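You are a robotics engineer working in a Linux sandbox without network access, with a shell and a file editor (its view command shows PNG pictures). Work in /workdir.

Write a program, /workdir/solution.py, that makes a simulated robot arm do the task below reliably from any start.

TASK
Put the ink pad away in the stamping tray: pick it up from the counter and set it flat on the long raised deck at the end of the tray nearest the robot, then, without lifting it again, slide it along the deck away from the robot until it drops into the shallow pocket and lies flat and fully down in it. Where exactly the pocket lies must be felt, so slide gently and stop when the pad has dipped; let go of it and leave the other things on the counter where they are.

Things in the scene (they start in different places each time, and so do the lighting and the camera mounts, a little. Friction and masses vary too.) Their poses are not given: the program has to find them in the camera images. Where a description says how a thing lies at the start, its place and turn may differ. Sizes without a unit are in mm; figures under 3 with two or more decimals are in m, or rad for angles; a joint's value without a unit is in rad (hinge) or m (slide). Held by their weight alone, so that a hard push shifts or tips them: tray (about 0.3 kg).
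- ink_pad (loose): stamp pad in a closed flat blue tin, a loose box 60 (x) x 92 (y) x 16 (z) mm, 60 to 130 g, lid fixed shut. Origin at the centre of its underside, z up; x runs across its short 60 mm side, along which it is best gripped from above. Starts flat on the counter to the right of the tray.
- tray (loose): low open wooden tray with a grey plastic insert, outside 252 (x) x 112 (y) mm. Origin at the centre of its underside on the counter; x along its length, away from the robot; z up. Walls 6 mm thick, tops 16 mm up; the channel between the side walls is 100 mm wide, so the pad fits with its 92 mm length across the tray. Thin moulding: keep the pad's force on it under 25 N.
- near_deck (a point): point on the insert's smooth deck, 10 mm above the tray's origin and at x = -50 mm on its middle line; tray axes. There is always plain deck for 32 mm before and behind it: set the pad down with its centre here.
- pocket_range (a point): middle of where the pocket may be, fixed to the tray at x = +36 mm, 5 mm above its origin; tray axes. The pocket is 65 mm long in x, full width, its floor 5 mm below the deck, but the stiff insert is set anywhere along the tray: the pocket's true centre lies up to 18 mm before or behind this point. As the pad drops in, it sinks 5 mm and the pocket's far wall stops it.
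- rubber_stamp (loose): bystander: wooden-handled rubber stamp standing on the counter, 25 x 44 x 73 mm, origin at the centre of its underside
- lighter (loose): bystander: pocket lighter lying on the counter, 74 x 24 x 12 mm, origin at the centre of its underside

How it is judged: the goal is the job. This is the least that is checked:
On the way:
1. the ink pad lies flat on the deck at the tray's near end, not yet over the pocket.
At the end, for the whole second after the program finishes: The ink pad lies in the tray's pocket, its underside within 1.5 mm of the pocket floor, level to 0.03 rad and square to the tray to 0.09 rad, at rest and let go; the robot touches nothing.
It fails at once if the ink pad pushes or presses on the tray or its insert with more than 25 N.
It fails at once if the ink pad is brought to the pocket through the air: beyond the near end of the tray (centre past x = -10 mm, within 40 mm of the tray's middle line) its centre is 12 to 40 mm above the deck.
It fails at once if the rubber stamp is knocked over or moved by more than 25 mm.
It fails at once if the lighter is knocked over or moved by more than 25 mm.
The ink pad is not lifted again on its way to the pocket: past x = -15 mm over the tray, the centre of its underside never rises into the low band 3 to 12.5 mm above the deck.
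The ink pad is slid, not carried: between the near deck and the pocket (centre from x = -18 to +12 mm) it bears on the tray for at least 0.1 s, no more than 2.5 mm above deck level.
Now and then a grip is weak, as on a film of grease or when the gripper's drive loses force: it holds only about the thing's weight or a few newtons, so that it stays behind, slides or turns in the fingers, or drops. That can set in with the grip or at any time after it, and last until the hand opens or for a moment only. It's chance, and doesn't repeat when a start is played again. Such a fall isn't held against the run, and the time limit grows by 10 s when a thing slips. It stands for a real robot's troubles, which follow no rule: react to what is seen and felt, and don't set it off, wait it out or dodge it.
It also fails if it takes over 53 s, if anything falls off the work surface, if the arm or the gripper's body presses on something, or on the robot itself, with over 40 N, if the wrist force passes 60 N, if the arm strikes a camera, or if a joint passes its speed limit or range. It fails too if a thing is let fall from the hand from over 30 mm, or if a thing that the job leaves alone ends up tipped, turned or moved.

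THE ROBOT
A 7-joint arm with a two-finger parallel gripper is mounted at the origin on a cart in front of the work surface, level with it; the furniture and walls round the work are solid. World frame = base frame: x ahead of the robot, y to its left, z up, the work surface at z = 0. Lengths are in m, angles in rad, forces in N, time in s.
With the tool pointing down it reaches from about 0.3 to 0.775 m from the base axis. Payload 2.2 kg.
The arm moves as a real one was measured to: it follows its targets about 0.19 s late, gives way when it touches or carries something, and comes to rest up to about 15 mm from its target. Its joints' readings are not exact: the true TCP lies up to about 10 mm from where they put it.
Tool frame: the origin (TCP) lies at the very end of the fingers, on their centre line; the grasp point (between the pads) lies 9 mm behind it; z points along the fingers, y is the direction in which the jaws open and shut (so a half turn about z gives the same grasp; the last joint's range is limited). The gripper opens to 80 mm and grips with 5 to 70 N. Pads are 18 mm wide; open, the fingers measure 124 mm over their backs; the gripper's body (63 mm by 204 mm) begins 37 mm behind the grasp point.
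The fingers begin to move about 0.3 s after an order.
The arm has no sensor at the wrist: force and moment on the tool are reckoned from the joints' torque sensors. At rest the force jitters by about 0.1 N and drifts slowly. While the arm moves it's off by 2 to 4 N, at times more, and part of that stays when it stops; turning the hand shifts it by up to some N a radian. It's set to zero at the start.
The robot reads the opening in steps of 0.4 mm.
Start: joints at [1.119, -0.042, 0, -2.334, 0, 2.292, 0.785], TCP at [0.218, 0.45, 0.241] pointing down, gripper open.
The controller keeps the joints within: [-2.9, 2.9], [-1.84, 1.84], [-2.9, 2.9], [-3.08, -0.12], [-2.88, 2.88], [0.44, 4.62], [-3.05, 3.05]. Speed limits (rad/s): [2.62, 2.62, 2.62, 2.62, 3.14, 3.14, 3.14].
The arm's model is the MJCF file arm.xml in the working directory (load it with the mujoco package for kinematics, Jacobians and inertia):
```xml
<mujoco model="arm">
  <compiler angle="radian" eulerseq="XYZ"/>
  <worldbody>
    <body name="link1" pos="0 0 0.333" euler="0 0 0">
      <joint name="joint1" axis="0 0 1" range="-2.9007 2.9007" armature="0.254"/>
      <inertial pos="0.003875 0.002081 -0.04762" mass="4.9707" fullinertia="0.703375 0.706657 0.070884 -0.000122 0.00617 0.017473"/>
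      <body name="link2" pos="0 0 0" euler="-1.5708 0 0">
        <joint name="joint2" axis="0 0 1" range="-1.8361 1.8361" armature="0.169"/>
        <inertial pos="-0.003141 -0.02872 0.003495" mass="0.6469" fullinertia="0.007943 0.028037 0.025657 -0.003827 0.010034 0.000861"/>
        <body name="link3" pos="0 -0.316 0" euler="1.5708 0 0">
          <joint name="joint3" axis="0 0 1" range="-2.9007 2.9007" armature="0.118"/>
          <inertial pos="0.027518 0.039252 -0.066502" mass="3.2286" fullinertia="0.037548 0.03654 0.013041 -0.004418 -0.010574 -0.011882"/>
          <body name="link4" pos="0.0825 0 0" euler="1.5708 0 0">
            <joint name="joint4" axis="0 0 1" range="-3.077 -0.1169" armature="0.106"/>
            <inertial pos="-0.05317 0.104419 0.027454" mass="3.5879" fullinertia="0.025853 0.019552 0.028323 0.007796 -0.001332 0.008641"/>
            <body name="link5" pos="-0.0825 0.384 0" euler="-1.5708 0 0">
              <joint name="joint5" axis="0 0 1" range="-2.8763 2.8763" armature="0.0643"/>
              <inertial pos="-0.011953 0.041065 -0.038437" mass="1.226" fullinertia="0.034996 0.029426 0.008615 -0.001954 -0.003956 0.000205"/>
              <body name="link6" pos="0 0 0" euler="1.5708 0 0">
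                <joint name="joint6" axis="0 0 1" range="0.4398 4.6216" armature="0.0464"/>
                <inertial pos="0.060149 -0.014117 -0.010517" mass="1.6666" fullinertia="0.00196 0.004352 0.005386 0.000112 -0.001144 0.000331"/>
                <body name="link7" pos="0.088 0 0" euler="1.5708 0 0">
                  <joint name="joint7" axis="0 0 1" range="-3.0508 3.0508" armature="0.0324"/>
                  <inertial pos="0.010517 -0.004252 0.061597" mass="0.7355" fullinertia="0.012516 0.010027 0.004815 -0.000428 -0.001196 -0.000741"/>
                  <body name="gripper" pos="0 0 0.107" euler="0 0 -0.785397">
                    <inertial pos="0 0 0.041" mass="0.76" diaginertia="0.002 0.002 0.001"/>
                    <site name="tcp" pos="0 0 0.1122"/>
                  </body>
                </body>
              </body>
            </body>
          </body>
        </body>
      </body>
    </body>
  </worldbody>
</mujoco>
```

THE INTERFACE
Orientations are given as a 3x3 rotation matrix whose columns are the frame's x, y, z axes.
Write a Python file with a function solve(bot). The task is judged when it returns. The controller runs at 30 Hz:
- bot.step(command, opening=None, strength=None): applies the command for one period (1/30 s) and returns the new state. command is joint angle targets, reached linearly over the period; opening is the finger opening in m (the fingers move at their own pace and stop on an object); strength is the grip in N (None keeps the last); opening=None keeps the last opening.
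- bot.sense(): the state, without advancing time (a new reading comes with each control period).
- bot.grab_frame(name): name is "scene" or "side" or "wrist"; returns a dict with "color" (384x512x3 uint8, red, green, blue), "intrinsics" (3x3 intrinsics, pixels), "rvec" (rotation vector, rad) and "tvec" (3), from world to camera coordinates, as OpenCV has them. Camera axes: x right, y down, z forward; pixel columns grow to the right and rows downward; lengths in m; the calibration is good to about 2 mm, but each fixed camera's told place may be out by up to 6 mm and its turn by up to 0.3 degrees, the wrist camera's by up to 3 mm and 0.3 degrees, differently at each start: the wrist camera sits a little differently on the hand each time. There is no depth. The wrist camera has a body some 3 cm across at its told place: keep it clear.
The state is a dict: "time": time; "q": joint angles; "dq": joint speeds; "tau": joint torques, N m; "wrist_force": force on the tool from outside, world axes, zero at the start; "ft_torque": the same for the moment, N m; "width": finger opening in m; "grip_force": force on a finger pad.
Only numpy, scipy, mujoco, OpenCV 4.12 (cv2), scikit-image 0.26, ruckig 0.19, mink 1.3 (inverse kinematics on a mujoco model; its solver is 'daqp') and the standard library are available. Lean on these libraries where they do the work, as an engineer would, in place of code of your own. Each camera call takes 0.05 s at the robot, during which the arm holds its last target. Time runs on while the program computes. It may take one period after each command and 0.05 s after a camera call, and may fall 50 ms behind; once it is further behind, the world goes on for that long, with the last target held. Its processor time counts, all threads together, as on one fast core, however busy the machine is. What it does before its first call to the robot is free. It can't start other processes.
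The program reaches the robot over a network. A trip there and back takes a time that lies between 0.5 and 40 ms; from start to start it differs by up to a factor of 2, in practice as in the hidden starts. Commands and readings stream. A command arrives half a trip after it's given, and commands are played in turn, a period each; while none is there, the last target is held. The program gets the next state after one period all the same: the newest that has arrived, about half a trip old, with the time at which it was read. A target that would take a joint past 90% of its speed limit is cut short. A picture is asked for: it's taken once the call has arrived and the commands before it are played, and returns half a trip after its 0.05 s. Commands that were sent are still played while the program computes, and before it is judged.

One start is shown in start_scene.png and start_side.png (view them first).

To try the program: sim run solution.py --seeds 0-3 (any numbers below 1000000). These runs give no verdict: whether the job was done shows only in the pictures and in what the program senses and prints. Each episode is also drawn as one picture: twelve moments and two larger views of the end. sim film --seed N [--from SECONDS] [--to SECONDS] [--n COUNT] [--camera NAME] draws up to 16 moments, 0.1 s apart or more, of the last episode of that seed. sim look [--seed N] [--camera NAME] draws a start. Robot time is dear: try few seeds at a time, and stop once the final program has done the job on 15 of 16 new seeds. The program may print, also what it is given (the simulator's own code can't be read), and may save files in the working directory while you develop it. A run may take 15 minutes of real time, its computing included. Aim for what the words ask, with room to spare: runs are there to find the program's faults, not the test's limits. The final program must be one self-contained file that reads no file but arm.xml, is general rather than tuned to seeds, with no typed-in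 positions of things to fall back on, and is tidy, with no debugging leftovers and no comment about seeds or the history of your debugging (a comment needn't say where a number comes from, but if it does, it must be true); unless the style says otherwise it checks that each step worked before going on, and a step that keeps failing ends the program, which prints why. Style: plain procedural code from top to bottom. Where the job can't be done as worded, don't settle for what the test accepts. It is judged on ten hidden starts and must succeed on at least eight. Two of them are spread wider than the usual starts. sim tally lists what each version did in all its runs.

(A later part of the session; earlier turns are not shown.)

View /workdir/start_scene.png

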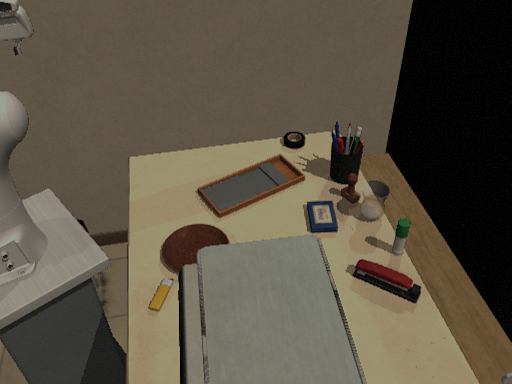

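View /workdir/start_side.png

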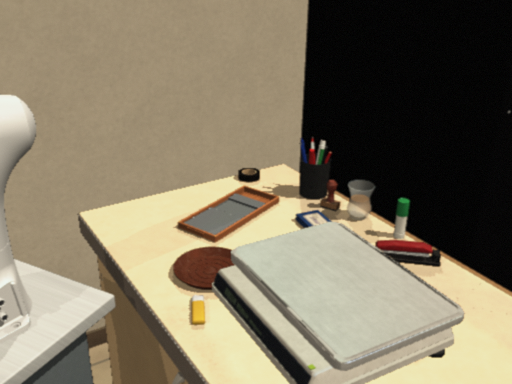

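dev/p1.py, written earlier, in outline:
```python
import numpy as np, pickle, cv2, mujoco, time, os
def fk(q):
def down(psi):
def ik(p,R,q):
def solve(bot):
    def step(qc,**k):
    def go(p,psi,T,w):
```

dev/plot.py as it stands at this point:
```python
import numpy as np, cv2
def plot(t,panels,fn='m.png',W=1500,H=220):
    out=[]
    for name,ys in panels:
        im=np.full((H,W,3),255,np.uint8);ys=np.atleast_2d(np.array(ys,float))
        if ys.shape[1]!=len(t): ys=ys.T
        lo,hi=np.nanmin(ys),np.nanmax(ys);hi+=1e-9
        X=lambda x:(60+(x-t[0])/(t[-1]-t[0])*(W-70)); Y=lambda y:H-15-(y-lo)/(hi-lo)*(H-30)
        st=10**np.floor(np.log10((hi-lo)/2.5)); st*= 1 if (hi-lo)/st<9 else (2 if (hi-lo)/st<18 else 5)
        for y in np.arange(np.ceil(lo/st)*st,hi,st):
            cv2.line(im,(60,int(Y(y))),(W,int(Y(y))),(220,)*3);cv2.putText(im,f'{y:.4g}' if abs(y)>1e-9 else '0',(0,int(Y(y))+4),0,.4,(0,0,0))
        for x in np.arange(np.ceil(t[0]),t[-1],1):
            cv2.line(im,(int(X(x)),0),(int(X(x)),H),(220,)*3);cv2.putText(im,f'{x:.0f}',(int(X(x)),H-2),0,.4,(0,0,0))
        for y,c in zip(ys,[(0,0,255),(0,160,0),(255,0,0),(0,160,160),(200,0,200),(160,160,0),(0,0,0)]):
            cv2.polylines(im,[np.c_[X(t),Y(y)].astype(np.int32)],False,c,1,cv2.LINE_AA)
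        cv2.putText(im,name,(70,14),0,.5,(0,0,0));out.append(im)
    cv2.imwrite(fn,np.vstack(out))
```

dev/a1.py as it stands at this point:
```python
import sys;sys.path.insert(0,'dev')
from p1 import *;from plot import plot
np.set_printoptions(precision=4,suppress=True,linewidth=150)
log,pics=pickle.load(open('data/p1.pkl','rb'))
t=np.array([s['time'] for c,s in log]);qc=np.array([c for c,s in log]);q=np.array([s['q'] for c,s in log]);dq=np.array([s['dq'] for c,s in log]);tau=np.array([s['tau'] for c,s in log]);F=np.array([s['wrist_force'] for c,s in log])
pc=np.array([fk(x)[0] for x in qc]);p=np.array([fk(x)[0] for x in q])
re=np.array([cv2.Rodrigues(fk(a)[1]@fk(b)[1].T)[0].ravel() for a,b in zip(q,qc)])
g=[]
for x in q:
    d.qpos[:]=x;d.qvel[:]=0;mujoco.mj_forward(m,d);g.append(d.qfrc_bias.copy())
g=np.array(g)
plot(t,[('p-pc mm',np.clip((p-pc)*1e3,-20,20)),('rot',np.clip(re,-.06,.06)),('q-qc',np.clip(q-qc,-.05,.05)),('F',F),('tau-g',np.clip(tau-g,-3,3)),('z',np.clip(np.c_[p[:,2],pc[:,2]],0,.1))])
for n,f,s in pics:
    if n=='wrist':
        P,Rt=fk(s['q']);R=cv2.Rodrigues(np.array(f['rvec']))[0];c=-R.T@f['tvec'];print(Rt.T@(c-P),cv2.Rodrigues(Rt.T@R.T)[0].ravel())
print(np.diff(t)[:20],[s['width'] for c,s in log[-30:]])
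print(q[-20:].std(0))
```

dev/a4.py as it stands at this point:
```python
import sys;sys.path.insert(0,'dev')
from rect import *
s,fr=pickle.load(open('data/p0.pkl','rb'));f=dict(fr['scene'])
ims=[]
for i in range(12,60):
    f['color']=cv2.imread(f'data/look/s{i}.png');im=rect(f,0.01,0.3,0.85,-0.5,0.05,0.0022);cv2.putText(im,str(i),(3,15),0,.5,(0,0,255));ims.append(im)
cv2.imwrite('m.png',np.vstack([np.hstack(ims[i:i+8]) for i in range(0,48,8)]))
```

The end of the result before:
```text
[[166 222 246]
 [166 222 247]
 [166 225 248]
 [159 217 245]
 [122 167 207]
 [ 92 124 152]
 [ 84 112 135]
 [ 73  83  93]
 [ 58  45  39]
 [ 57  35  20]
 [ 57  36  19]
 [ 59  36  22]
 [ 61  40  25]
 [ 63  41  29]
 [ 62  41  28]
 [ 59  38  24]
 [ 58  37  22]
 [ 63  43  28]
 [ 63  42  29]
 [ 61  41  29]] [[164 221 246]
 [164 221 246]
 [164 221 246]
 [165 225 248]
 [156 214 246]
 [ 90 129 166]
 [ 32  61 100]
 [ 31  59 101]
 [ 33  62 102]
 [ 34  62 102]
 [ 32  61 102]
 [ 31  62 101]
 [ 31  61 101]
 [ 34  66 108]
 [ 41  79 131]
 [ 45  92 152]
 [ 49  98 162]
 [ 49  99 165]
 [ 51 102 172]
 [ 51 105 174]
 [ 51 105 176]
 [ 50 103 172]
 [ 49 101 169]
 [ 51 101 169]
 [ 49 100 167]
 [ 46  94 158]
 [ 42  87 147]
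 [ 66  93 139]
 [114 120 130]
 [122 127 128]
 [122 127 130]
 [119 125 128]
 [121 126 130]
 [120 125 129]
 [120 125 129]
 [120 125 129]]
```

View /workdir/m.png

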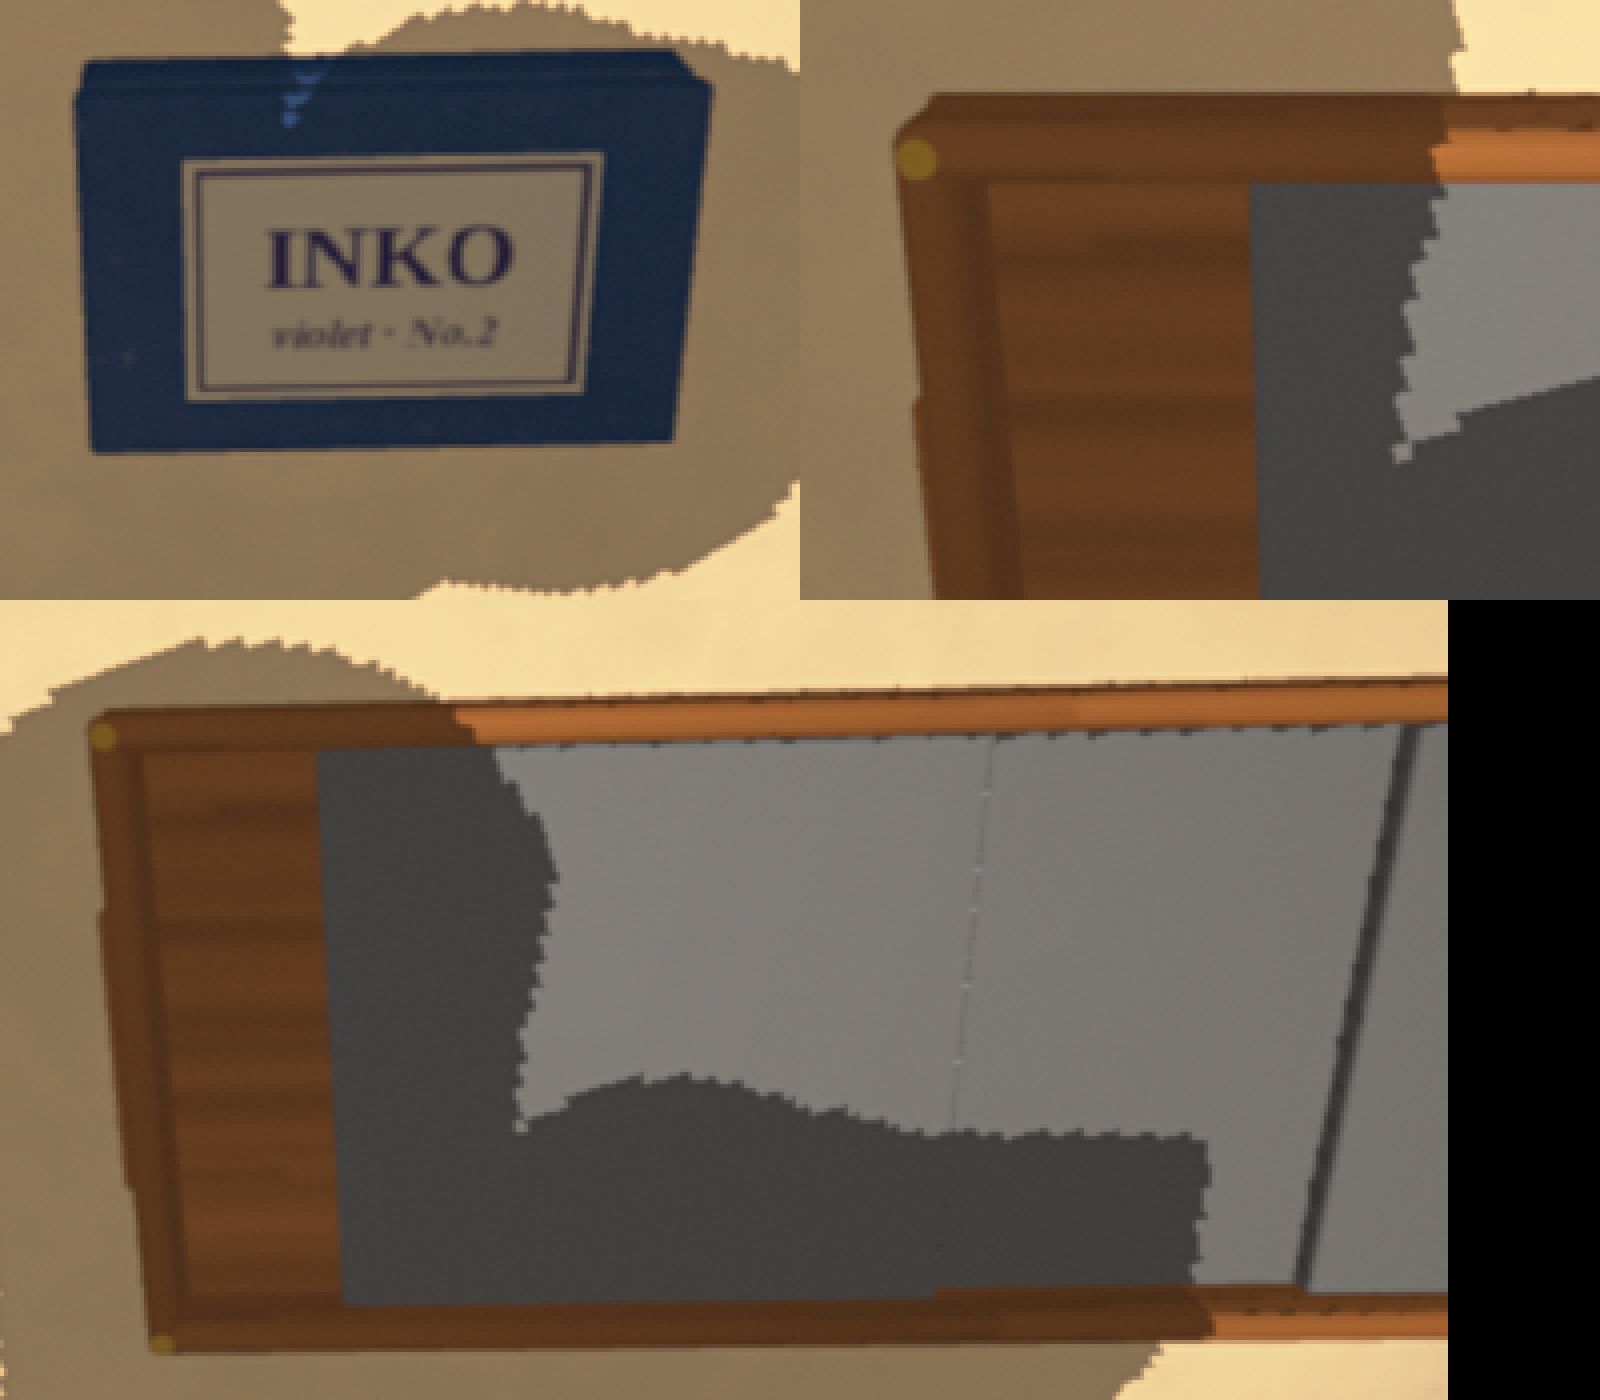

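```bash
cd /workdir; cat > dev/vis.py <<'E'
import cv2, numpy as np
from scipy.optimize import least_squares
from scipy.spatial.transform import Rotation
PAD=np.array([0.030,0.046,0.016]); LABEL=np.array([0.019,0.031]); TRAY=np.array([0.126,0.056,0.016]); CHANNEL=0.050; DECK=0.010
def pose(xyz, yaw=0.0):
    T=np.eye(4);T[:3,:3]=Rotation.from_euler('z',yaw).as_matrix();T[:3,3]=xyz;return T
def yaw_of(T): return np.arctan2(T[1,0],T[0,0])
def apply(T,P): return P@T[:3,:3].T+T[:3,3]
def make_view(frame):
    T=np.eye(4);T[:3,:3]=cv2.Rodrigues(np.asarray(frame['rvec'],float))[0];T[:3,3]=frame['tvec']
    rgb=frame['color'].astype(np.float32);log=np.log(rgb+6)
    return dict(K=np.asarray(frame['intrinsics']),T=T,eye=np.linalg.inv(T)[:3,3],rgb=rgb,wood=log[...,0]-log[...,1],blue=log[...,2]-log[...,0])
def project(view,P):
    h=apply(view['T'],P)@view['K'].T;return h[...,:2]/h[...,2:]
def sample(img,uv):
    return cv2.remap(img,uv.astype(np.float32),None,cv2.INTER_LINEAR,borderValue=(np.nan,)*4)
def search(view,hue,outer,inner,height,centre,reach,res):
    n=int(reach/res);g=np.arange(-n,n+1)*res
    P=np.dstack([*np.meshgrid(centre[0]+g,centre[1]+g),np.full((len(g),)*2,height)])
    top=sample(view[hue],project(view,P));top[np.isnan(top)]=np.nanmedian(top)
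    k=int((np.hypot(*outer)+0.012)/res);x,y=np.meshgrid(*[np.arange(-k,k+1)*res]*2)
    best=(-1,None)
    for yaw in np.arange(-np.pi/2,np.pi/2,np.pi/45):
        u,v=np.abs(x*np.cos(yaw)+y*np.sin(yaw)),np.abs(y*np.cos(yaw)-x*np.sin(yaw))
        ring=((u<outer[0])&(v<outer[1])&((u>inner[0])|(v>inner[1]))).astype(np.float32)
        sc=cv2.matchTemplate(top,cv2.GaussianBlur(ring,(3,3),0),cv2.TM_CCOEFF_NORMED)
        _,s,_,(i,j)=cv2.minMaxLoc(sc)
        if s>best[0]:best=(s,pose([*P[j+k,i+k,:2],0],yaw))
    return best
def side(axis,sign,half,z,span,n,polarity):
    P=np.zeros((n,3));P[:,axis]=sign*half;P[:,1-axis]=np.linspace(*span,n);P[:,2]=z
    N=np.zeros((n,3));N[:,axis]=sign*polarity
    return P,N
def outline(size,eye,n):
    return [side(a,s,size[a],0 if s*eye[a]>size[a] else size[2],(0.003-size[1-a],size[1-a]-0.003),n[a],1) for a in (0,1) for s in (-1,1)]
def pad_edges(eye):
    return outline(PAD,eye,(24,20))+[side(a,s,LABEL[a],PAD[2],(0.002-LABEL[1-a],LABEL[1-a]-0.002),16,-1) for a in (0,1) for s in (-1,1)]
def tray_edges(eye):
    return outline(TRAY,eye,(20,50))+[side(1,s,CHANNEL,TRAY[2] if s*eye[1]>CHANNEL else DECK,(-0.08,0.08 if s*eye[1]>CHANNEL else -0.018),30,-1) for s in (-1,1)]
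def find_edges(view,hue,T,edges,reach):
    P,N=map(np.vstack,zip(*edges(apply(np.linalg.inv(T),view['eye']))))
    uv=project(view,apply(T,P));out=project(view,apply(T,P+0.001*N))-uv
    along=project(view,apply(T,P+0.001*np.cross(N,[0,0,1])))-uv
    n=along[:,::-1]*[1,-1];n*=(np.sign((n*out).sum(1))/np.linalg.norm(n,axis=1))[:,None]
    r=max(3,int(reach*np.median(np.linalg.norm(along,axis=1))*1000));s=np.arange(-r-4,r+5)
    line=uv[:,None]+s[None,:,None]*n[:,None]
    h=sample(view[hue],line);c=sample(view['rgb'],line)
    seen=~np.isnan(h[:,r+4-3:r+4+4]).any(1)
    fall=np.nan_to_num(h[:,:-4]-h[:,4:])[:,2:-2]
    k=np.argmax(np.minimum(fall,0.45)*(1-0.4*np.abs(s[4:-4])/r)+0.1*fall,1);rows=np.arange(len(P))
    w=np.nan_to_num(((c[:,2:]-c[:,:-2])**2).sum(2))[rows[:,None],k[:,None]+np.arange(0,7)]+1e-6
    off=s[4:-4][k]+(w*np.arange(-3,4)).sum(1)/w.sum(1)
    ok=seen&(fall[rows,k]>0.12)
    return P[ok],(uv+off[:,None]*n)[ok],n[ok],seen.sum()
def fit(view,hue,T,edges,sigma,reaches):
    sigma=np.array(sigma);T0=T
    def moved(x):
        T=T0.copy();T[:3,:3]=T0[:3,:3]@cv2.Rodrigues(x[3:]*sigma[3:])[0];T[:3,3]+=T0[:3,:3]@(x[:3]*sigma[:3]);return T
    x=np.zeros(6)
    for reach in reaches:
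        P,uv,n,seen=find_edges(view,hue,T,edges,reach)
        if len(P)<12:return T0,0,None
        miss=lambda x:((project(view,apply(moved(x),P))-uv)*n).sum(1)
        x=least_squares(lambda x:np.r_[miss(x),x],x,loss='cauchy',f_scale=max(0.7,reach*400),max_nfev=12,ftol=1e-4).x
        T=moved(x)
    return T,(np.abs(miss(x))<1.5).sum()/seen,(P,uv,n,miss(x))
def draw(view,dbg,im=None):
    if im is None: im=cv2.resize(view['rgb'][...,::-1].astype(np.uint8),None,fx=2,fy=2)
    if dbg:
      for u,r in zip(dbg[1],dbg[3]):cv2.circle(im,tuple((u*2+.5).round().astype(int)),2,(0,255,0) if abs(r)<1.5 else (0,0,255),-1)
    return im
E
cat > dev/a5.py <<'E'
import sys,pickle,time;sys.path.insert(0,'dev')
from vis import *
np.set_printoptions(precision=4,suppress=True,linewidth=150)
log,pics=pickle.load(open('data/p1.pkl','rb'))
def show(T):return T[:3,3],Rotation.from_matrix(T[:3,:3]).as_euler('xyz')
v=make_view(pics[0][1]);t=time.process_time()
s,tray=search(v,'wood',(0.128,0.059),(0.105,0.047),0.011,(0.5,0),0.6,0.005);print(s,show(tray),time.process_time()-t)
for i in range(60):
    f=dict(pics[0][1]);f['color']=cv2.imread(f'data/look/s{i}.png')[...,::-1]
    s,T=search(make_view(f),'wood',(0.128,0.059),(0.105,0.047),0.011,(0.5,0),0.6,0.005);print(i,round(s,2),T[:2,3],round(yaw_of(T),2),end=' | ' if i%4<3 else '\n')
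ims=[];pad=None
for n,f,st in pics:
    if n!='wrist':continue
    v=make_view(f);t=time.process_time()
    tray,q,dbg=fit(v,'wood',tray,tray_edges,[.02,.02,.01,.01,.01,.1],(0.02,0.008,0.003,0.002));print('tray',q,show(tray),np.median(np.abs(dbg[3])),time.process_time()-t)
    im=draw(v,dbg)
    if pad is None:
        s,pad=search(v,'blue',PAD[:2],LABEL,0.016,tray[:2,3],0.45,0.004);print(s,show(pad))
    T,q,dbg=fit(v,'blue',pad,pad_edges,[.02,.02,.01,.01,.01,.1],(0.008,0.004,0.002,0.002))
    if q>.5:
        pad=T;print('pad',q,show(pad),np.median(np.abs(dbg[3])))
        P,uv,n,r=dbg
        for key in sorted({(a,round(p[a],4),p[2]) for p in P for a in (0,1) if abs(abs(p[a])-PAD[a])<1e-9 or abs(abs(p[a])-LABEL[a])<1e-9}):
            k=(np.abs(P[:,key[0]]-key[1])<1e-6);print('   ',np.array(key),k.sum(),np.median(r[k]).round(2))
    ims.append(draw(v,dbg,im))
cv2.imwrite('m.png',np.vstack([np.hstack(ims[:2]),np.hstack(ims[2:4])]))
E
python dev/a5.py
```

View /workdir/m.png

```text
0.6799540519714355 (array([ 0.575, -0.205,  0.   ]), array([ 0.    ,  0.    , -0.3142])) 0.03567266899999999
0 0.68 [ 0.575 -0.205] -0.31 | 1 0.65 [ 0.52  -0.215] 0.17 | 2 0.74 [ 0.48 -0.06] -0.31 | 3 0.63 [ 0.52 -0.19] -0.03
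4 0.82 [ 0.54  -0.115] -0.31 | 5 0.72 [ 0.495 -0.185] -0.17 | 6 0.64 [ 0.455 -0.165] -0.1 | 7 0.78 [ 0.49  -0.215] -0.17
8 0.69 [ 0.51 -0.22] 0.1 | 9 0.7 [ 0.46  -0.125] 0.1 | 10 0.79 [ 0.52 -0.17] -0.31 | 11 0.56 [ 0.49 -0.18] -0.38
12 0.76 [ 0.52  -0.075] -0.24 | 13 0.6 [ 0.5   -0.075] -0.24 | 14 0.65 [ 0.43  -0.125] 0.17 | 15 0.77 [ 0.465 -0.105] -0.31
16 0.81 [ 0.515 -0.2  ] -0.17 | 17 0.61 [ 0.465 -0.165] -0.1 | 18 0.72 [ 0.52  -0.175] -0.31 | 19 0.72 [ 0.51 -0.16] -0.31
20 0.79 [ 0.44  -0.075] -0.03 | 21 0.77 [ 0.47 -0.11] -0.31 | 22 0.78 [ 0.51 -0.16] 0.03 | 23 0.72 [ 0.515 -0.15 ] -0.31
24 0.81 [ 0.49  -0.155] 0.1 | 25 0.65 [ 0.475 -0.155] -0.17 | 26 0.68 [ 0.515 -0.215] 0.1 | 27 0.74 [ 0.52 -0.14] -0.17
28 0.79 [ 0.53 -0.18] -0.17 | 29 0.65 [ 0.475 -0.17 ] -0.17 | 30 0.64 [ 0.465 -0.095] 0.03 | 31 0.79 [ 0.53  -0.175] -0.1
32 0.64 [ 0.435 -0.13 ] -0.17 | 33 0.72 [ 0.465 -0.16 ] -0.17 | 34 0.7 [ 0.445 -0.135] -0.03 | 35 0.73 [ 0.535 -0.185] 0.24
36 0.82 [ 0.515 -0.105] -0.1 | 37 0.63 [ 0.485 -0.185] 0.03 | 38 0.82 [ 0.545 -0.195] 0.03 | 39 0.83 [ 0.51  -0.105] -0.17
40 0.86 [ 0.51  -0.195] -0.31 | 41 0.7 [ 0.475 -0.08 ] 0.17 | 42 0.64 [ 0.475 -0.055] 0.03 | 43 0.86 [ 0.505 -0.215] 0.1
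44 0.6 [ 0.43 -0.13] 0.17 | 45 0.68 [ 0.51  -0.145] 0.1 | 46 0.75 [ 0.53 -0.17] -0.03 | 47 0.74 [ 0.51  -0.145] -0.24
48 0.8 [ 0.49  -0.135] 0.1 | 49 0.53 [ 0.535 -0.2  ] 0.03 | 50 0.62 [ 0.48  -0.145] 0.24 | 51 0.77 [ 0.515 -0.245] -0.24
52 0.61 [ 0.445 -0.155] -0.31 | 53 0.63 [ 0.455 -0.125] 0.17 | 54 0.71 [ 0.56 -0.21] -0.03 | 55 0.79 [ 0.515 -0.14 ] -0.17
56 0.77 [ 0.52 -0.16] 0.1 | 57 0.83 [ 0.505 -0.1  ] -0.17 | 58 0.7 [ 0.505 -0.06 ] -0.24 | 59 0.46 [ 0.46 -0.15] -0.1
tray 0.995 (array([ 0.566 , -0.2232,  0.0022]), array([-0.003 , -0.0041, -0.2923])) 0.10426625507174586 0.01781041200000022
0.8935288786888123 (array([ 0.482 , -0.3432,  0.    ]), array([0.    , 0.    , 0.9425]))
pad 0.993421052631579 (array([ 0.4798, -0.3472, -0.0025]), array([-0.001 ,  0.0794,  0.915 ])) 0.22935028051368797
    [ 0.    -0.03   0.016] 24 -0.02
    [ 0.    -0.019  0.016] 16 0.95
    [0.    0.019 0.016] 16 0.09
    [0.   0.03 0.  ] 24 -0.31
    [ 1.    -0.046  0.016] 20 0.01
    [ 1.    -0.031  0.016] 16 -0.63
    [1.    0.031 0.016] 16 -0.17
    [1.    0.046 0.   ] 20 0.17
tray 0.9881656804733728 (array([ 0.5679, -0.221 ,  0.0009]), array([-0.0356, -0.0024, -0.2886])) 0.08493190476489254 0.016100833999999953
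pad 0.9736842105263158 (array([ 0.4831, -0.3466,  0.001 ]), array([0.0003, 0.0786, 0.9189])) 0.18887590573000862
    [ 0.    -0.03   0.016] 4 1.6
    [ 0.    -0.019  0.016] 9 0.72
    [0.    0.019 0.016] 16 0.02
    [0.   0.03 0.  ] 24 -0.08
    [ 1.    -0.046  0.016] 12 -0.22
    [ 1.    -0.031  0.016] 13 -0.23
    [1.    0.031 0.016] 16 0.19
    [1.    0.046 0.   ] 20 0.14
tray 0.92 (array([ 0.5675, -0.2204, -0.0001]), array([-0.0543, -0.0016, -0.2869])) 0.08327925545448003 0.01393093599999995
tray 0.9540229885057471 (array([ 0.5685, -0.2194,  0.0067]), array([ 0.0114, -0.0014, -0.2894])) 0.16448747426246446 0.015472079999999888
pad 0.8947368421052632 (array([ 0.4811, -0.3417,  0.0014]), array([0.0064, 0.0561, 0.9237])) 0.21722026925353963
    [ 0.    -0.03   0.016] 24 0.1
    [ 0.    -0.019  0.016] 16 2.05
    [0.    0.019 0.016] 16 0.08
    [0.   0.03 0.  ] 24 0.01
    [ 1.    -0.046  0.016] 20 -0.09
    [ 1.    -0.031  0.016] 16 -0.34
    [1.    0.031 0.016] 16 -0.77
    [1.    0.046 0.016] 20 -0.25
tray 0.9425287356321839 (array([ 0.5688, -0.2194,  0.0071]), array([ 0.0117, -0.0011, -0.2894])) 0.19810057274561593 0.013650136999999951
pad 0.8947368421052632 (array([ 0.4811, -0.3416,  0.0014]), array([0.0088, 0.0539, 0.9228])) 0.2293747419247949
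    [ 0.    -0.03   0.016] 24 0.09
    [ 0.    -0.019  0.016] 16 1.96
    [0.    0.019 0.016] 16 0.13
    [0.   0.03 0.  ] 24 0.01
    [ 1.    -0.046  0.016] 20 -0.11
    [ 1.    -0.031  0.016] 16 -0.38
    [1.    0.031 0.016] 16 -0.74
    [1.    0.046 0.016] 20 -0.25
```

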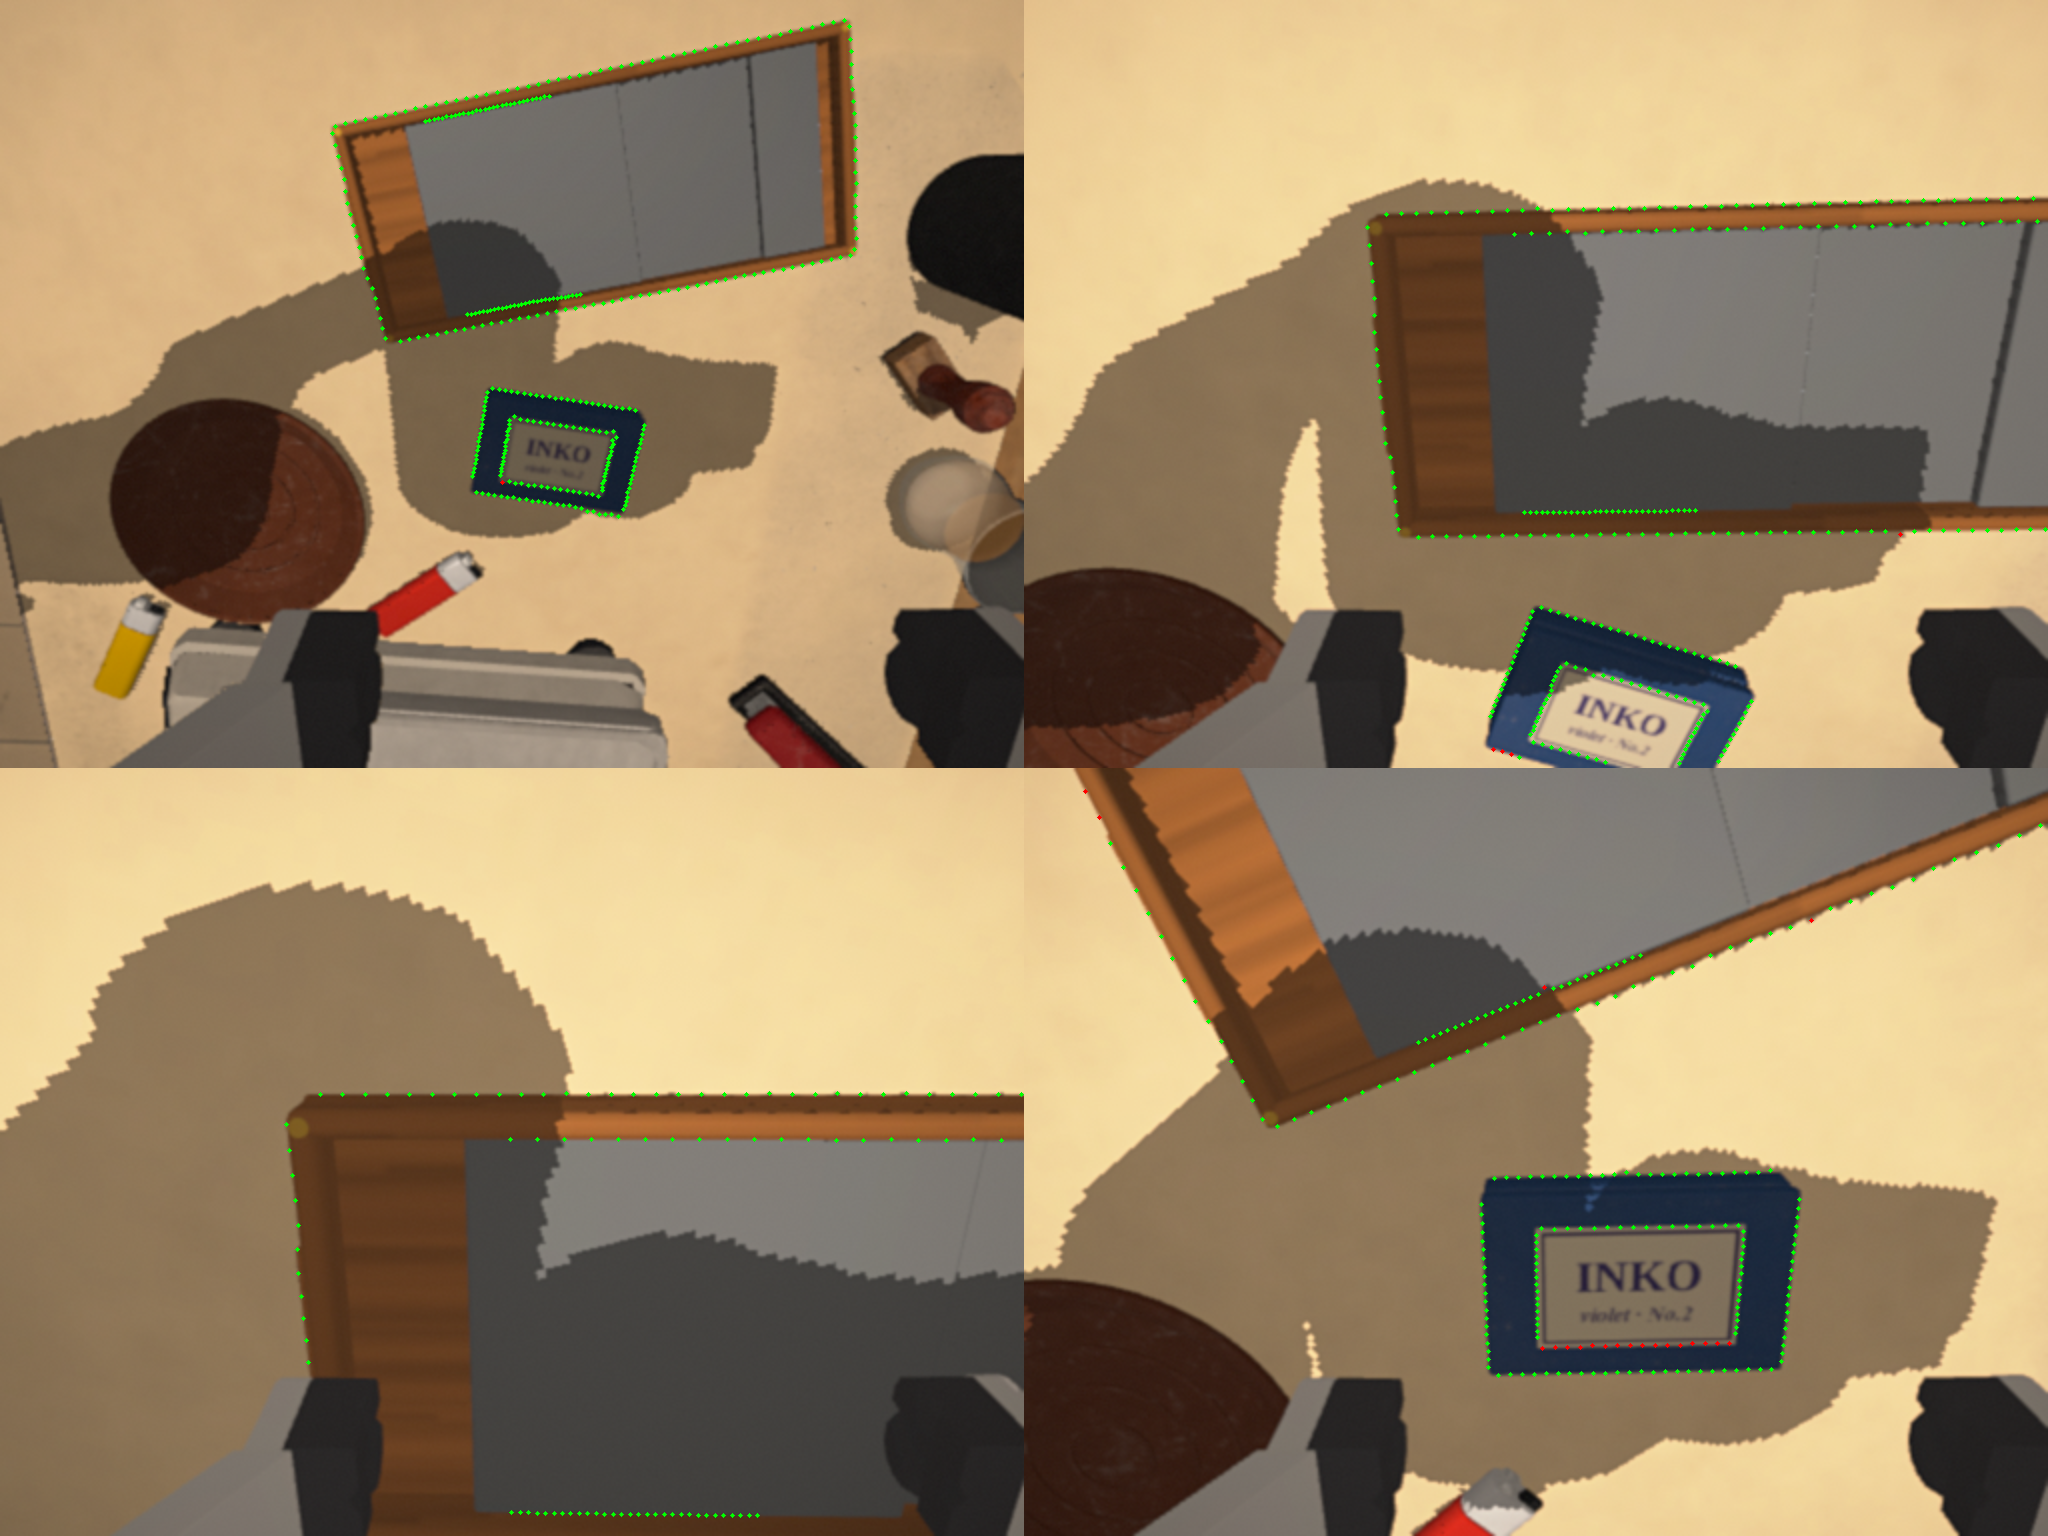

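```bash
cd /workdir; cat > dev/sur.py <<'E'
import numpy as np, mujoco
KQ=np.array([40,30,50,25,35,25,10.]);KD=np.array([4,6,5,5,3,2,1.]);KX=np.repeat([400,15.],3);KXD=np.repeat([37,2.],3)
class Sur:
    def __init__(s,q0,seed=0,scene='',hand='',vary=0.2,delay=None):
        r=s.r=np.random.default_rng(seed)
        x=open('arm.xml').read().replace('</worldbody>',scene+'</worldbody>').replace('<site name="tcp"',hand+'<site name="tcp"').replace('<worldbody>','<option timestep="0.00166666666667" integrator="implicitfast" cone="elliptic" impratio="10"/><worldbody>')
        s.m=m=mujoco.MjModel.from_xml_string(x);s.d=d=mujoco.MjData(m)
        m.dof_frictionloss[:7]=np.array([.85,1.15,.75,.75,.8,.76,.33])*r.uniform(1-vary,1+vary,7);m.dof_damping[:7]=[.4,.6,.3,.1,.05,.02,.01]
        m.dof_solimp[:7,:2]=0.9999;m.dof_solref[:7]=[0.004,1]
        s.bias=np.array([0,1.2,0,-.7,0,0,0])*r.uniform(1-2*vary,1+2*vary,7)
        d.qpos[:7]=q0;mujoco.mj_forward(m,d);s.ts=[-1,0];s.cs=[q0.copy()]*2;s.delay=delay or r.uniform(0.07,0.11);s.noise=np.zeros(3);s.F=np.zeros(3);s.log=[]
    def sense(s):
        return dict(time=s.d.time,q=s.d.qpos[:7].copy(),dq=s.d.qvel[:7]+s.r.normal(0,.0015,7),wrist_force=s.F+s.noise)
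    def step(s,c,**k):
        m,d=s.m,s.d;s.ts=s.ts[-10:]+[d.time+1/30];s.cs=s.cs[-10:]+[np.array(c)];C=np.array(s.cs);J=np.zeros((6,m.nv));b=m.body('gripper').id;F=np.zeros(3)
        for i in range(20):
            t=d.time-s.delay;k=np.searchsorted(s.ts,t)-1;k=max(k,0);a=np.clip((t-s.ts[k])/(s.ts[k+1]-s.ts[k]),0,1);qc=C[k]*(1-a)+C[k+1]*a
            mujoco.mj_step1(m,d);mujoco.mj_jac(m,d,J[:3],J[3:],d.xpos[b],b);A=J[:,:7];e=qc-d.qpos[:7];v=d.qvel[:7]
            d.qfrc_applied[:7]=KQ*e-KD*v+A.T@(KX*(A@e)-KXD*(A@v))+d.qfrc_bias[:7]+s.bias
            mujoco.mj_step2(m,d);mujoco.mj_rnePostConstraint(m,d);F+=d.cfrc_ext[b,3:]/20
        s.F=F;s.noise=0.5*s.noise+s.r.normal(0,0.6 if np.abs(v).max()>0.005 else 0.07,3)
        st=s.sense();s.log.append((np.array(c),st));return st
if __name__=='__main__':
    import pickle,sys;sys.path.insert(0,'dev');from p1 import fk;from plot import plot
    log,_=pickle.load(open('data/p1.pkl','rb'))
    b=Sur(log[0][1]['q'],vary=0,delay=0.09)
    e=np.array([fk(b.step(c)['q'])[0]-fk(s['q'])[0] for c,s in log]);print(np.abs(e).mean(0)*1e3,np.abs(e).max(0)*1e3)
E
python dev/sur.py
cat > dev/c1.py <<'E'
import sys;sys.path.insert(0,'dev')
from sur import *;from p1 import fk,ik,down,m,d,cv2;from plot import plot
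from multiprocessing import Pool
FR=np.array([.85,1.15,.75,.75,.8,.76,.33])
def run(par,seed,pl=False):
    ki,fc,e0,D,kv,kp,v0=par
    r=np.random.default_rng(seed)
    p=np.array([r.uniform(.42,.6),r.uniform(-.35,-.1),.15]);psi=1.2
    qr=ik(p,down(psi),np.array([-.4,0.2,0,-2.2,0,2.4,-.8]));b=Sur(qr,seed);s=b.sense();H=[qr]*12;I=np.zeros(7);L=[]
    def tick(p,psi):
        nonlocal s,I
        q=ik(p,down(psi),H[-1]);H.append(q);v=(H[-1]-H[-2])*30
        fk(s['q']);J=np.zeros((6,7));mujoco.mj_jac(m,d,J[:3],J[3:],d.xpos[-1],m.nbody-1);K=np.diag(KQ)+J.T@(KX[:,None]*J);B=np.diag(KD)+J.T@(KXD[:,None]*J)
        e=H[-1-D]-s['q']
        I+=ki/30*K@np.clip(e,-.01,.01)
        u=fc*FR*np.clip(v/v0+e/e0,-1,1)+I+kv*B@v
        s=b.step(q+np.linalg.solve(K,u)+kp*e)
        P,R=fk(s['q']);P0,R0=fk(H[-D]);L.append(np.r_[(P-P0)*1e3,cv2.Rodrigues(R@R0.T)[0].ravel()*1e3])
    ends=[];slow=[]
    for dp,dpsi,T,w in [([-.03,.05,-.08],.5,1.5,.7),([0,0,-.04],0,1.2,.7),([0,0,-.02],0,1.5,.7),([0,0,.008],0,.5,.7),([0,0,.04],0,1,.3),([-.03,.12,0],-.6,2,.7),([.001,-.003,0],.01,.4,.7),([0,0,-.03],0,2,.7),([.07,-.01,0],0,3,.7)]:
        n=int(T*30);k=len(L)
        for i in range(1,n+1):
            u=i/n;u=10*u**3-15*u**4+6*u**5;tick(p+u*np.array(dp),psi+u*dpsi)
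        p=p+dp;psi+=dpsi
        for i in range(int(w*30)):tick(p,psi)
        if w>.5:ends.append(L[-1])
        if dp[0]==0 and dp[2]<0:slow.append(np.abs(np.array(L[k:])[:,:2]).max())
    L=np.array(L)
    if pl:plot(np.arange(len(L))/30,[('p',L[:,:3]),('r',L[:,3:])],H=400)
    ends=np.array(ends)
    return np.sqrt((ends[:,:3]**2).sum(1).mean()),np.sqrt((ends[:,3:]**2).sum(1).mean()),np.mean(slow),np.abs(L[:,:3]).max()
def ev(par):return par,np.mean([run(par,s) for s in range(4)],0).round(2)
if __name__=='__main__':
    P=[(0,0,1,6,0,0,.02),(2,0,1,6,0,0,.02),(3,0,1,6,0,0,.02)]+[(ki,fc,e0,D,kv,kp,.02) for ki in (1,2) for fc in (.6,.85) for e0 in (.001,.003,.008) for D,kv in ((6,0),(3,1)) for kp in (0,)]
    for r in Pool(4).imap(ev,P):print(r)
E
OMP_NUM_THREADS=1 python dev/c1.py
```

```text
[0.58245397 1.27897888 0.59898431] [5.14995764 5.16386609 4.60098559]
((0, 0, 1, 6, 0, 0, 0.02), array([ 6.78, 20.53,  7.11, 14.22]))
((2, 0, 1, 6, 0, 0, 0.02), array([ 3.6 , 10.36,  1.85, 10.63]))
((3, 0, 1, 6, 0, 0, 0.02), array([ 2.77,  9.25,  2.83, 11.67]))
((1, 0.6, 0.001, 6, 0, 0, 0.02), array([2.22, 6.67, 2.05, 7.  ]))
((1, 0.6, 0.001, 3, 1, 0, 0.02), array([1.82, 5.81, 1.79, 7.16]))
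((1, 0.6, 0.003, 6, 0, 0, 0.02), array([2.22, 6.97, 1.93, 6.89]))
((1, 0.6, 0.003, 3, 1, 0, 0.02), array([1.97, 6.13, 1.27, 7.46]))
((1, 0.6, 0.008, 6, 0, 0, 0.02), array([2.45, 6.87, 1.99, 6.84]))
((1, 0.6, 0.008, 3, 1, 0, 0.02), array([2.25, 6.9 , 1.3 , 7.49]))
((1, 0.85, 0.001, 6, 0, 0, 0.02), array([1.55, 4.58, 1.4 , 5.91]))
((1, 0.85, 0.001, 3, 1, 0, 0.02), array([1.13, 3.45, 1.07, 6.61]))
((1, 0.85, 0.003, 6, 0, 0, 0.02), array([1.39, 4.95, 1.46, 5.85]))
((1, 0.85, 0.003, 3, 1, 0, 0.02), array([1.25, 4.76, 1.28, 6.83]))
((1, 0.85, 0.008, 6, 0, 0, 0.02), array([2.  , 5.14, 1.61, 5.82]))
((1, 0.85, 0.008, 3, 1, 0, 0.02), array([1.88, 6.15, 1.45, 7.17]))
((2, 0.6, 0.001, 6, 0, 0, 0.02), array([1.68, 6.32, 1.7 , 6.45]))
((2, 0.6, 0.001, 3, 1, 0, 0.02), array([1.23, 4.52, 1.7 , 7.  ]))
((2, 0.6, 0.003, 6, 0, 0, 0.02), array([1.62, 5.86, 1.69, 6.39]))
((2, 0.6, 0.003, 3, 1, 0, 0.02), array([1.28, 5.5 , 1.8 , 7.51]))
((2, 0.6, 0.008, 6, 0, 0, 0.02), array([1.82, 6.2 , 1.5 , 7.59]))
((2, 0.6, 0.008, 3, 1, 0, 0.02), array([1.45, 6.08, 1.91, 8.11]))
((2, 0.85, 0.001, 6, 0, 0, 0.02), array([1.47, 5.72, 1.49, 5.81]))
((2, 0.85, 0.001, 3, 1, 0, 0.02), array([0.88, 3.5 , 1.3 , 6.44]))
((2, 0.85, 0.003, 6, 0, 0, 0.02), array([1.05, 4.32, 1.48, 5.87]))
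((2, 0.85, 0.003, 3, 1, 0, 0.02), array([0.91, 3.64, 1.82, 6.81]))
((2, 0.85, 0.008, 6, 0, 0, 0.02), array([1.47, 5.5 , 1.42, 6.72]))
((2, 0.85, 0.008, 3, 1, 0, 0.02), array([1.34, 4.34, 1.93, 7.71]))
```

```bash
cd /workdir; cat > dev/c2.py <<'E'
import sys;sys.path.insert(0,'dev')
from c1 import *
if __name__=='__main__':
    P=[(ki,fc,e0,D,1,kp,v0) for ki in (2,3) for fc in (.75,.9) for e0 in (.0015,) for D in (3,4) for kp in (0,.3,.6) for v0 in (.02,.006)]
    for r in Pool(4).imap(ev,P):print(r)
    run((2,.85,.0015,3,1,.3,.01),1,True)
E
OMP_NUM_THREADS=1 python dev/c2.py
```

View /workdir/m.png

```text
((2, 0.75, 0.0015, 3, 1, 0, 0.02), array([0.94, 2.93, 1.49, 7.24]))
((2, 0.75, 0.0015, 3, 1, 0, 0.006), array([1.05, 4.61, 1.77, 7.33]))
((2, 0.75, 0.0015, 3, 1, 0.3, 0.02), array([0.76, 2.23, 1.37, 6.43]))
((2, 0.75, 0.0015, 3, 1, 0.3, 0.006), array([0.73, 3.08, 1.67, 6.49]))
((2, 0.75, 0.0015, 3, 1, 0.6, 0.02), array([0.68, 2.13, 1.3 , 6.02]))
((2, 0.75, 0.0015, 3, 1, 0.6, 0.006), array([0.62, 2.38, 1.51, 6.08]))
((2, 0.75, 0.0015, 4, 1, 0, 0.02), array([0.83, 1.75, 1.22, 5.33]))
((2, 0.75, 0.0015, 4, 1, 0, 0.006), array([0.92, 2.36, 1.73, 5.55]))
((2, 0.75, 0.0015, 4, 1, 0.3, 0.02), array([0.69, 1.49, 1.33, 4.9 ]))
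((2, 0.75, 0.0015, 4, 1, 0.3, 0.006), array([0.6 , 1.65, 1.46, 5.17]))
((2, 0.75, 0.0015, 4, 1, 0.6, 0.02), array([0.57, 1.33, 1.26, 4.71]))
((2, 0.75, 0.0015, 4, 1, 0.6, 0.006), array([0.46, 1.16, 1.21, 5.06]))
((2, 0.9, 0.0015, 3, 1, 0, 0.02), array([0.66, 2.09, 1.23, 6.5 ]))
((2, 0.9, 0.0015, 3, 1, 0, 0.006), array([0.78, 2.73, 1.18, 6.54]))
((2, 0.9, 0.0015, 3, 1, 0.3, 0.02), array([0.64, 1.65, 1.12, 6.16]))
((2, 0.9, 0.0015, 3, 1, 0.3, 0.006), array([0.64, 1.83, 1.1 , 6.66]))
((2, 0.9, 0.0015, 3, 1, 0.6, 0.02), array([0.57, 1.58, 1.07, 6.08]))
((2, 0.9, 0.0015, 3, 1, 0.6, 0.006), array([0.6 , 1.72, 1.08, 6.24]))
((2, 0.9, 0.0015, 4, 1, 0, 0.02), array([0.71, 1.41, 1.18, 5.37]))
((2, 0.9, 0.0015, 4, 1, 0, 0.006), array([0.83, 2.  , 1.12, 5.74]))
((2, 0.9, 0.0015, 4, 1, 0.3, 0.02), array([0.6 , 1.25, 1.01, 5.21]))
((2, 0.9, 0.0015, 4, 1, 0.3, 0.006), array([0.53, 1.25, 0.97, 5.54]))
((2, 0.9, 0.0015, 4, 1, 0.6, 0.02), array([0.5 , 1.11, 1.07, 5.13]))
((2, 0.9, 0.0015, 4, 1, 0.6, 0.006), array([0.47, 0.97, 0.92, 5.4 ]))
((3, 0.75, 0.0015, 3, 1, 0, 0.02), array([1.03, 2.48, 2.06, 7.35]))
((3, 0.75, 0.0015, 3, 1, 0, 0.006), array([1.09, 3.07, 2.16, 7.2 ]))
((3, 0.75, 0.0015, 3, 1, 0.3, 0.02), array([0.71, 1.82, 1.69, 6.38]))
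((3, 0.75, 0.0015, 3, 1, 0.3, 0.006), array([0.8 , 2.33, 1.85, 6.5 ]))
((3, 0.75, 0.0015, 3, 1, 0.6, 0.02), array([0.63, 1.64, 1.47, 6.23]))
((3, 0.75, 0.0015, 3, 1, 0.6, 0.006), array([0.6 , 1.92, 1.67, 6.45]))
((3, 0.75, 0.0015, 4, 1, 0, 0.02), array([0.89, 1.57, 1.62, 6.  ]))
((3, 0.75, 0.0015, 4, 1, 0, 0.006), array([0.97, 2.24, 1.93, 6.03]))
((3, 0.75, 0.0015, 4, 1, 0.3, 0.02), array([0.63, 1.25, 1.62, 5.67]))
((3, 0.75, 0.0015, 4, 1, 0.3, 0.006), array([0.64, 1.43, 1.68, 5.81]))
((3, 0.75, 0.0015, 4, 1, 0.6, 0.02), array([0.58, 1.33, 1.31, 5.55]))
((3, 0.75, 0.0015, 4, 1, 0.6, 0.006), array([0.51, 1.06, 1.37, 5.66]))
((3, 0.9, 0.0015, 3, 1, 0, 0.02), array([0.86, 1.94, 1.31, 6.97]))
((3, 0.9, 0.0015, 3, 1, 0, 0.006), array([0.96, 2.17, 1.34, 7.45]))
((3, 0.9, 0.0015, 3, 1, 0.3, 0.02), array([0.68, 1.5 , 1.2 , 7.08]))
((3, 0.9, 0.0015, 3, 1, 0.3, 0.006), array([0.72, 1.55, 1.19, 7.37]))
((3, 0.9, 0.0015, 3, 1, 0.6, 0.02), array([0.62, 1.51, 1.13, 6.91]))
((3, 0.9, 0.0015, 3, 1, 0.6, 0.006), array([0.61, 1.28, 1.13, 7.04]))
((3, 0.9, 0.0015, 4, 1, 0, 0.02), array([0.78, 1.43, 1.35, 6.2 ]))
((3, 0.9, 0.0015, 4, 1, 0, 0.006), array([0.93, 1.75, 1.2 , 6.41]))
((3, 0.9, 0.0015, 4, 1, 0.3, 0.02), array([0.69, 1.3 , 1.15, 5.89]))
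((3, 0.9, 0.0015, 4, 1, 0.3, 0.006), array([0.58, 1.17, 1.12, 6.07]))
((3, 0.9, 0.0015, 4, 1, 0.6, 0.02), array([0.6 , 1.27, 1.05, 5.91]))
((3, 0.9, 0.0015, 4, 1, 0.6, 0.006), array([0.5 , 0.96, 1.06, 5.94]))
```

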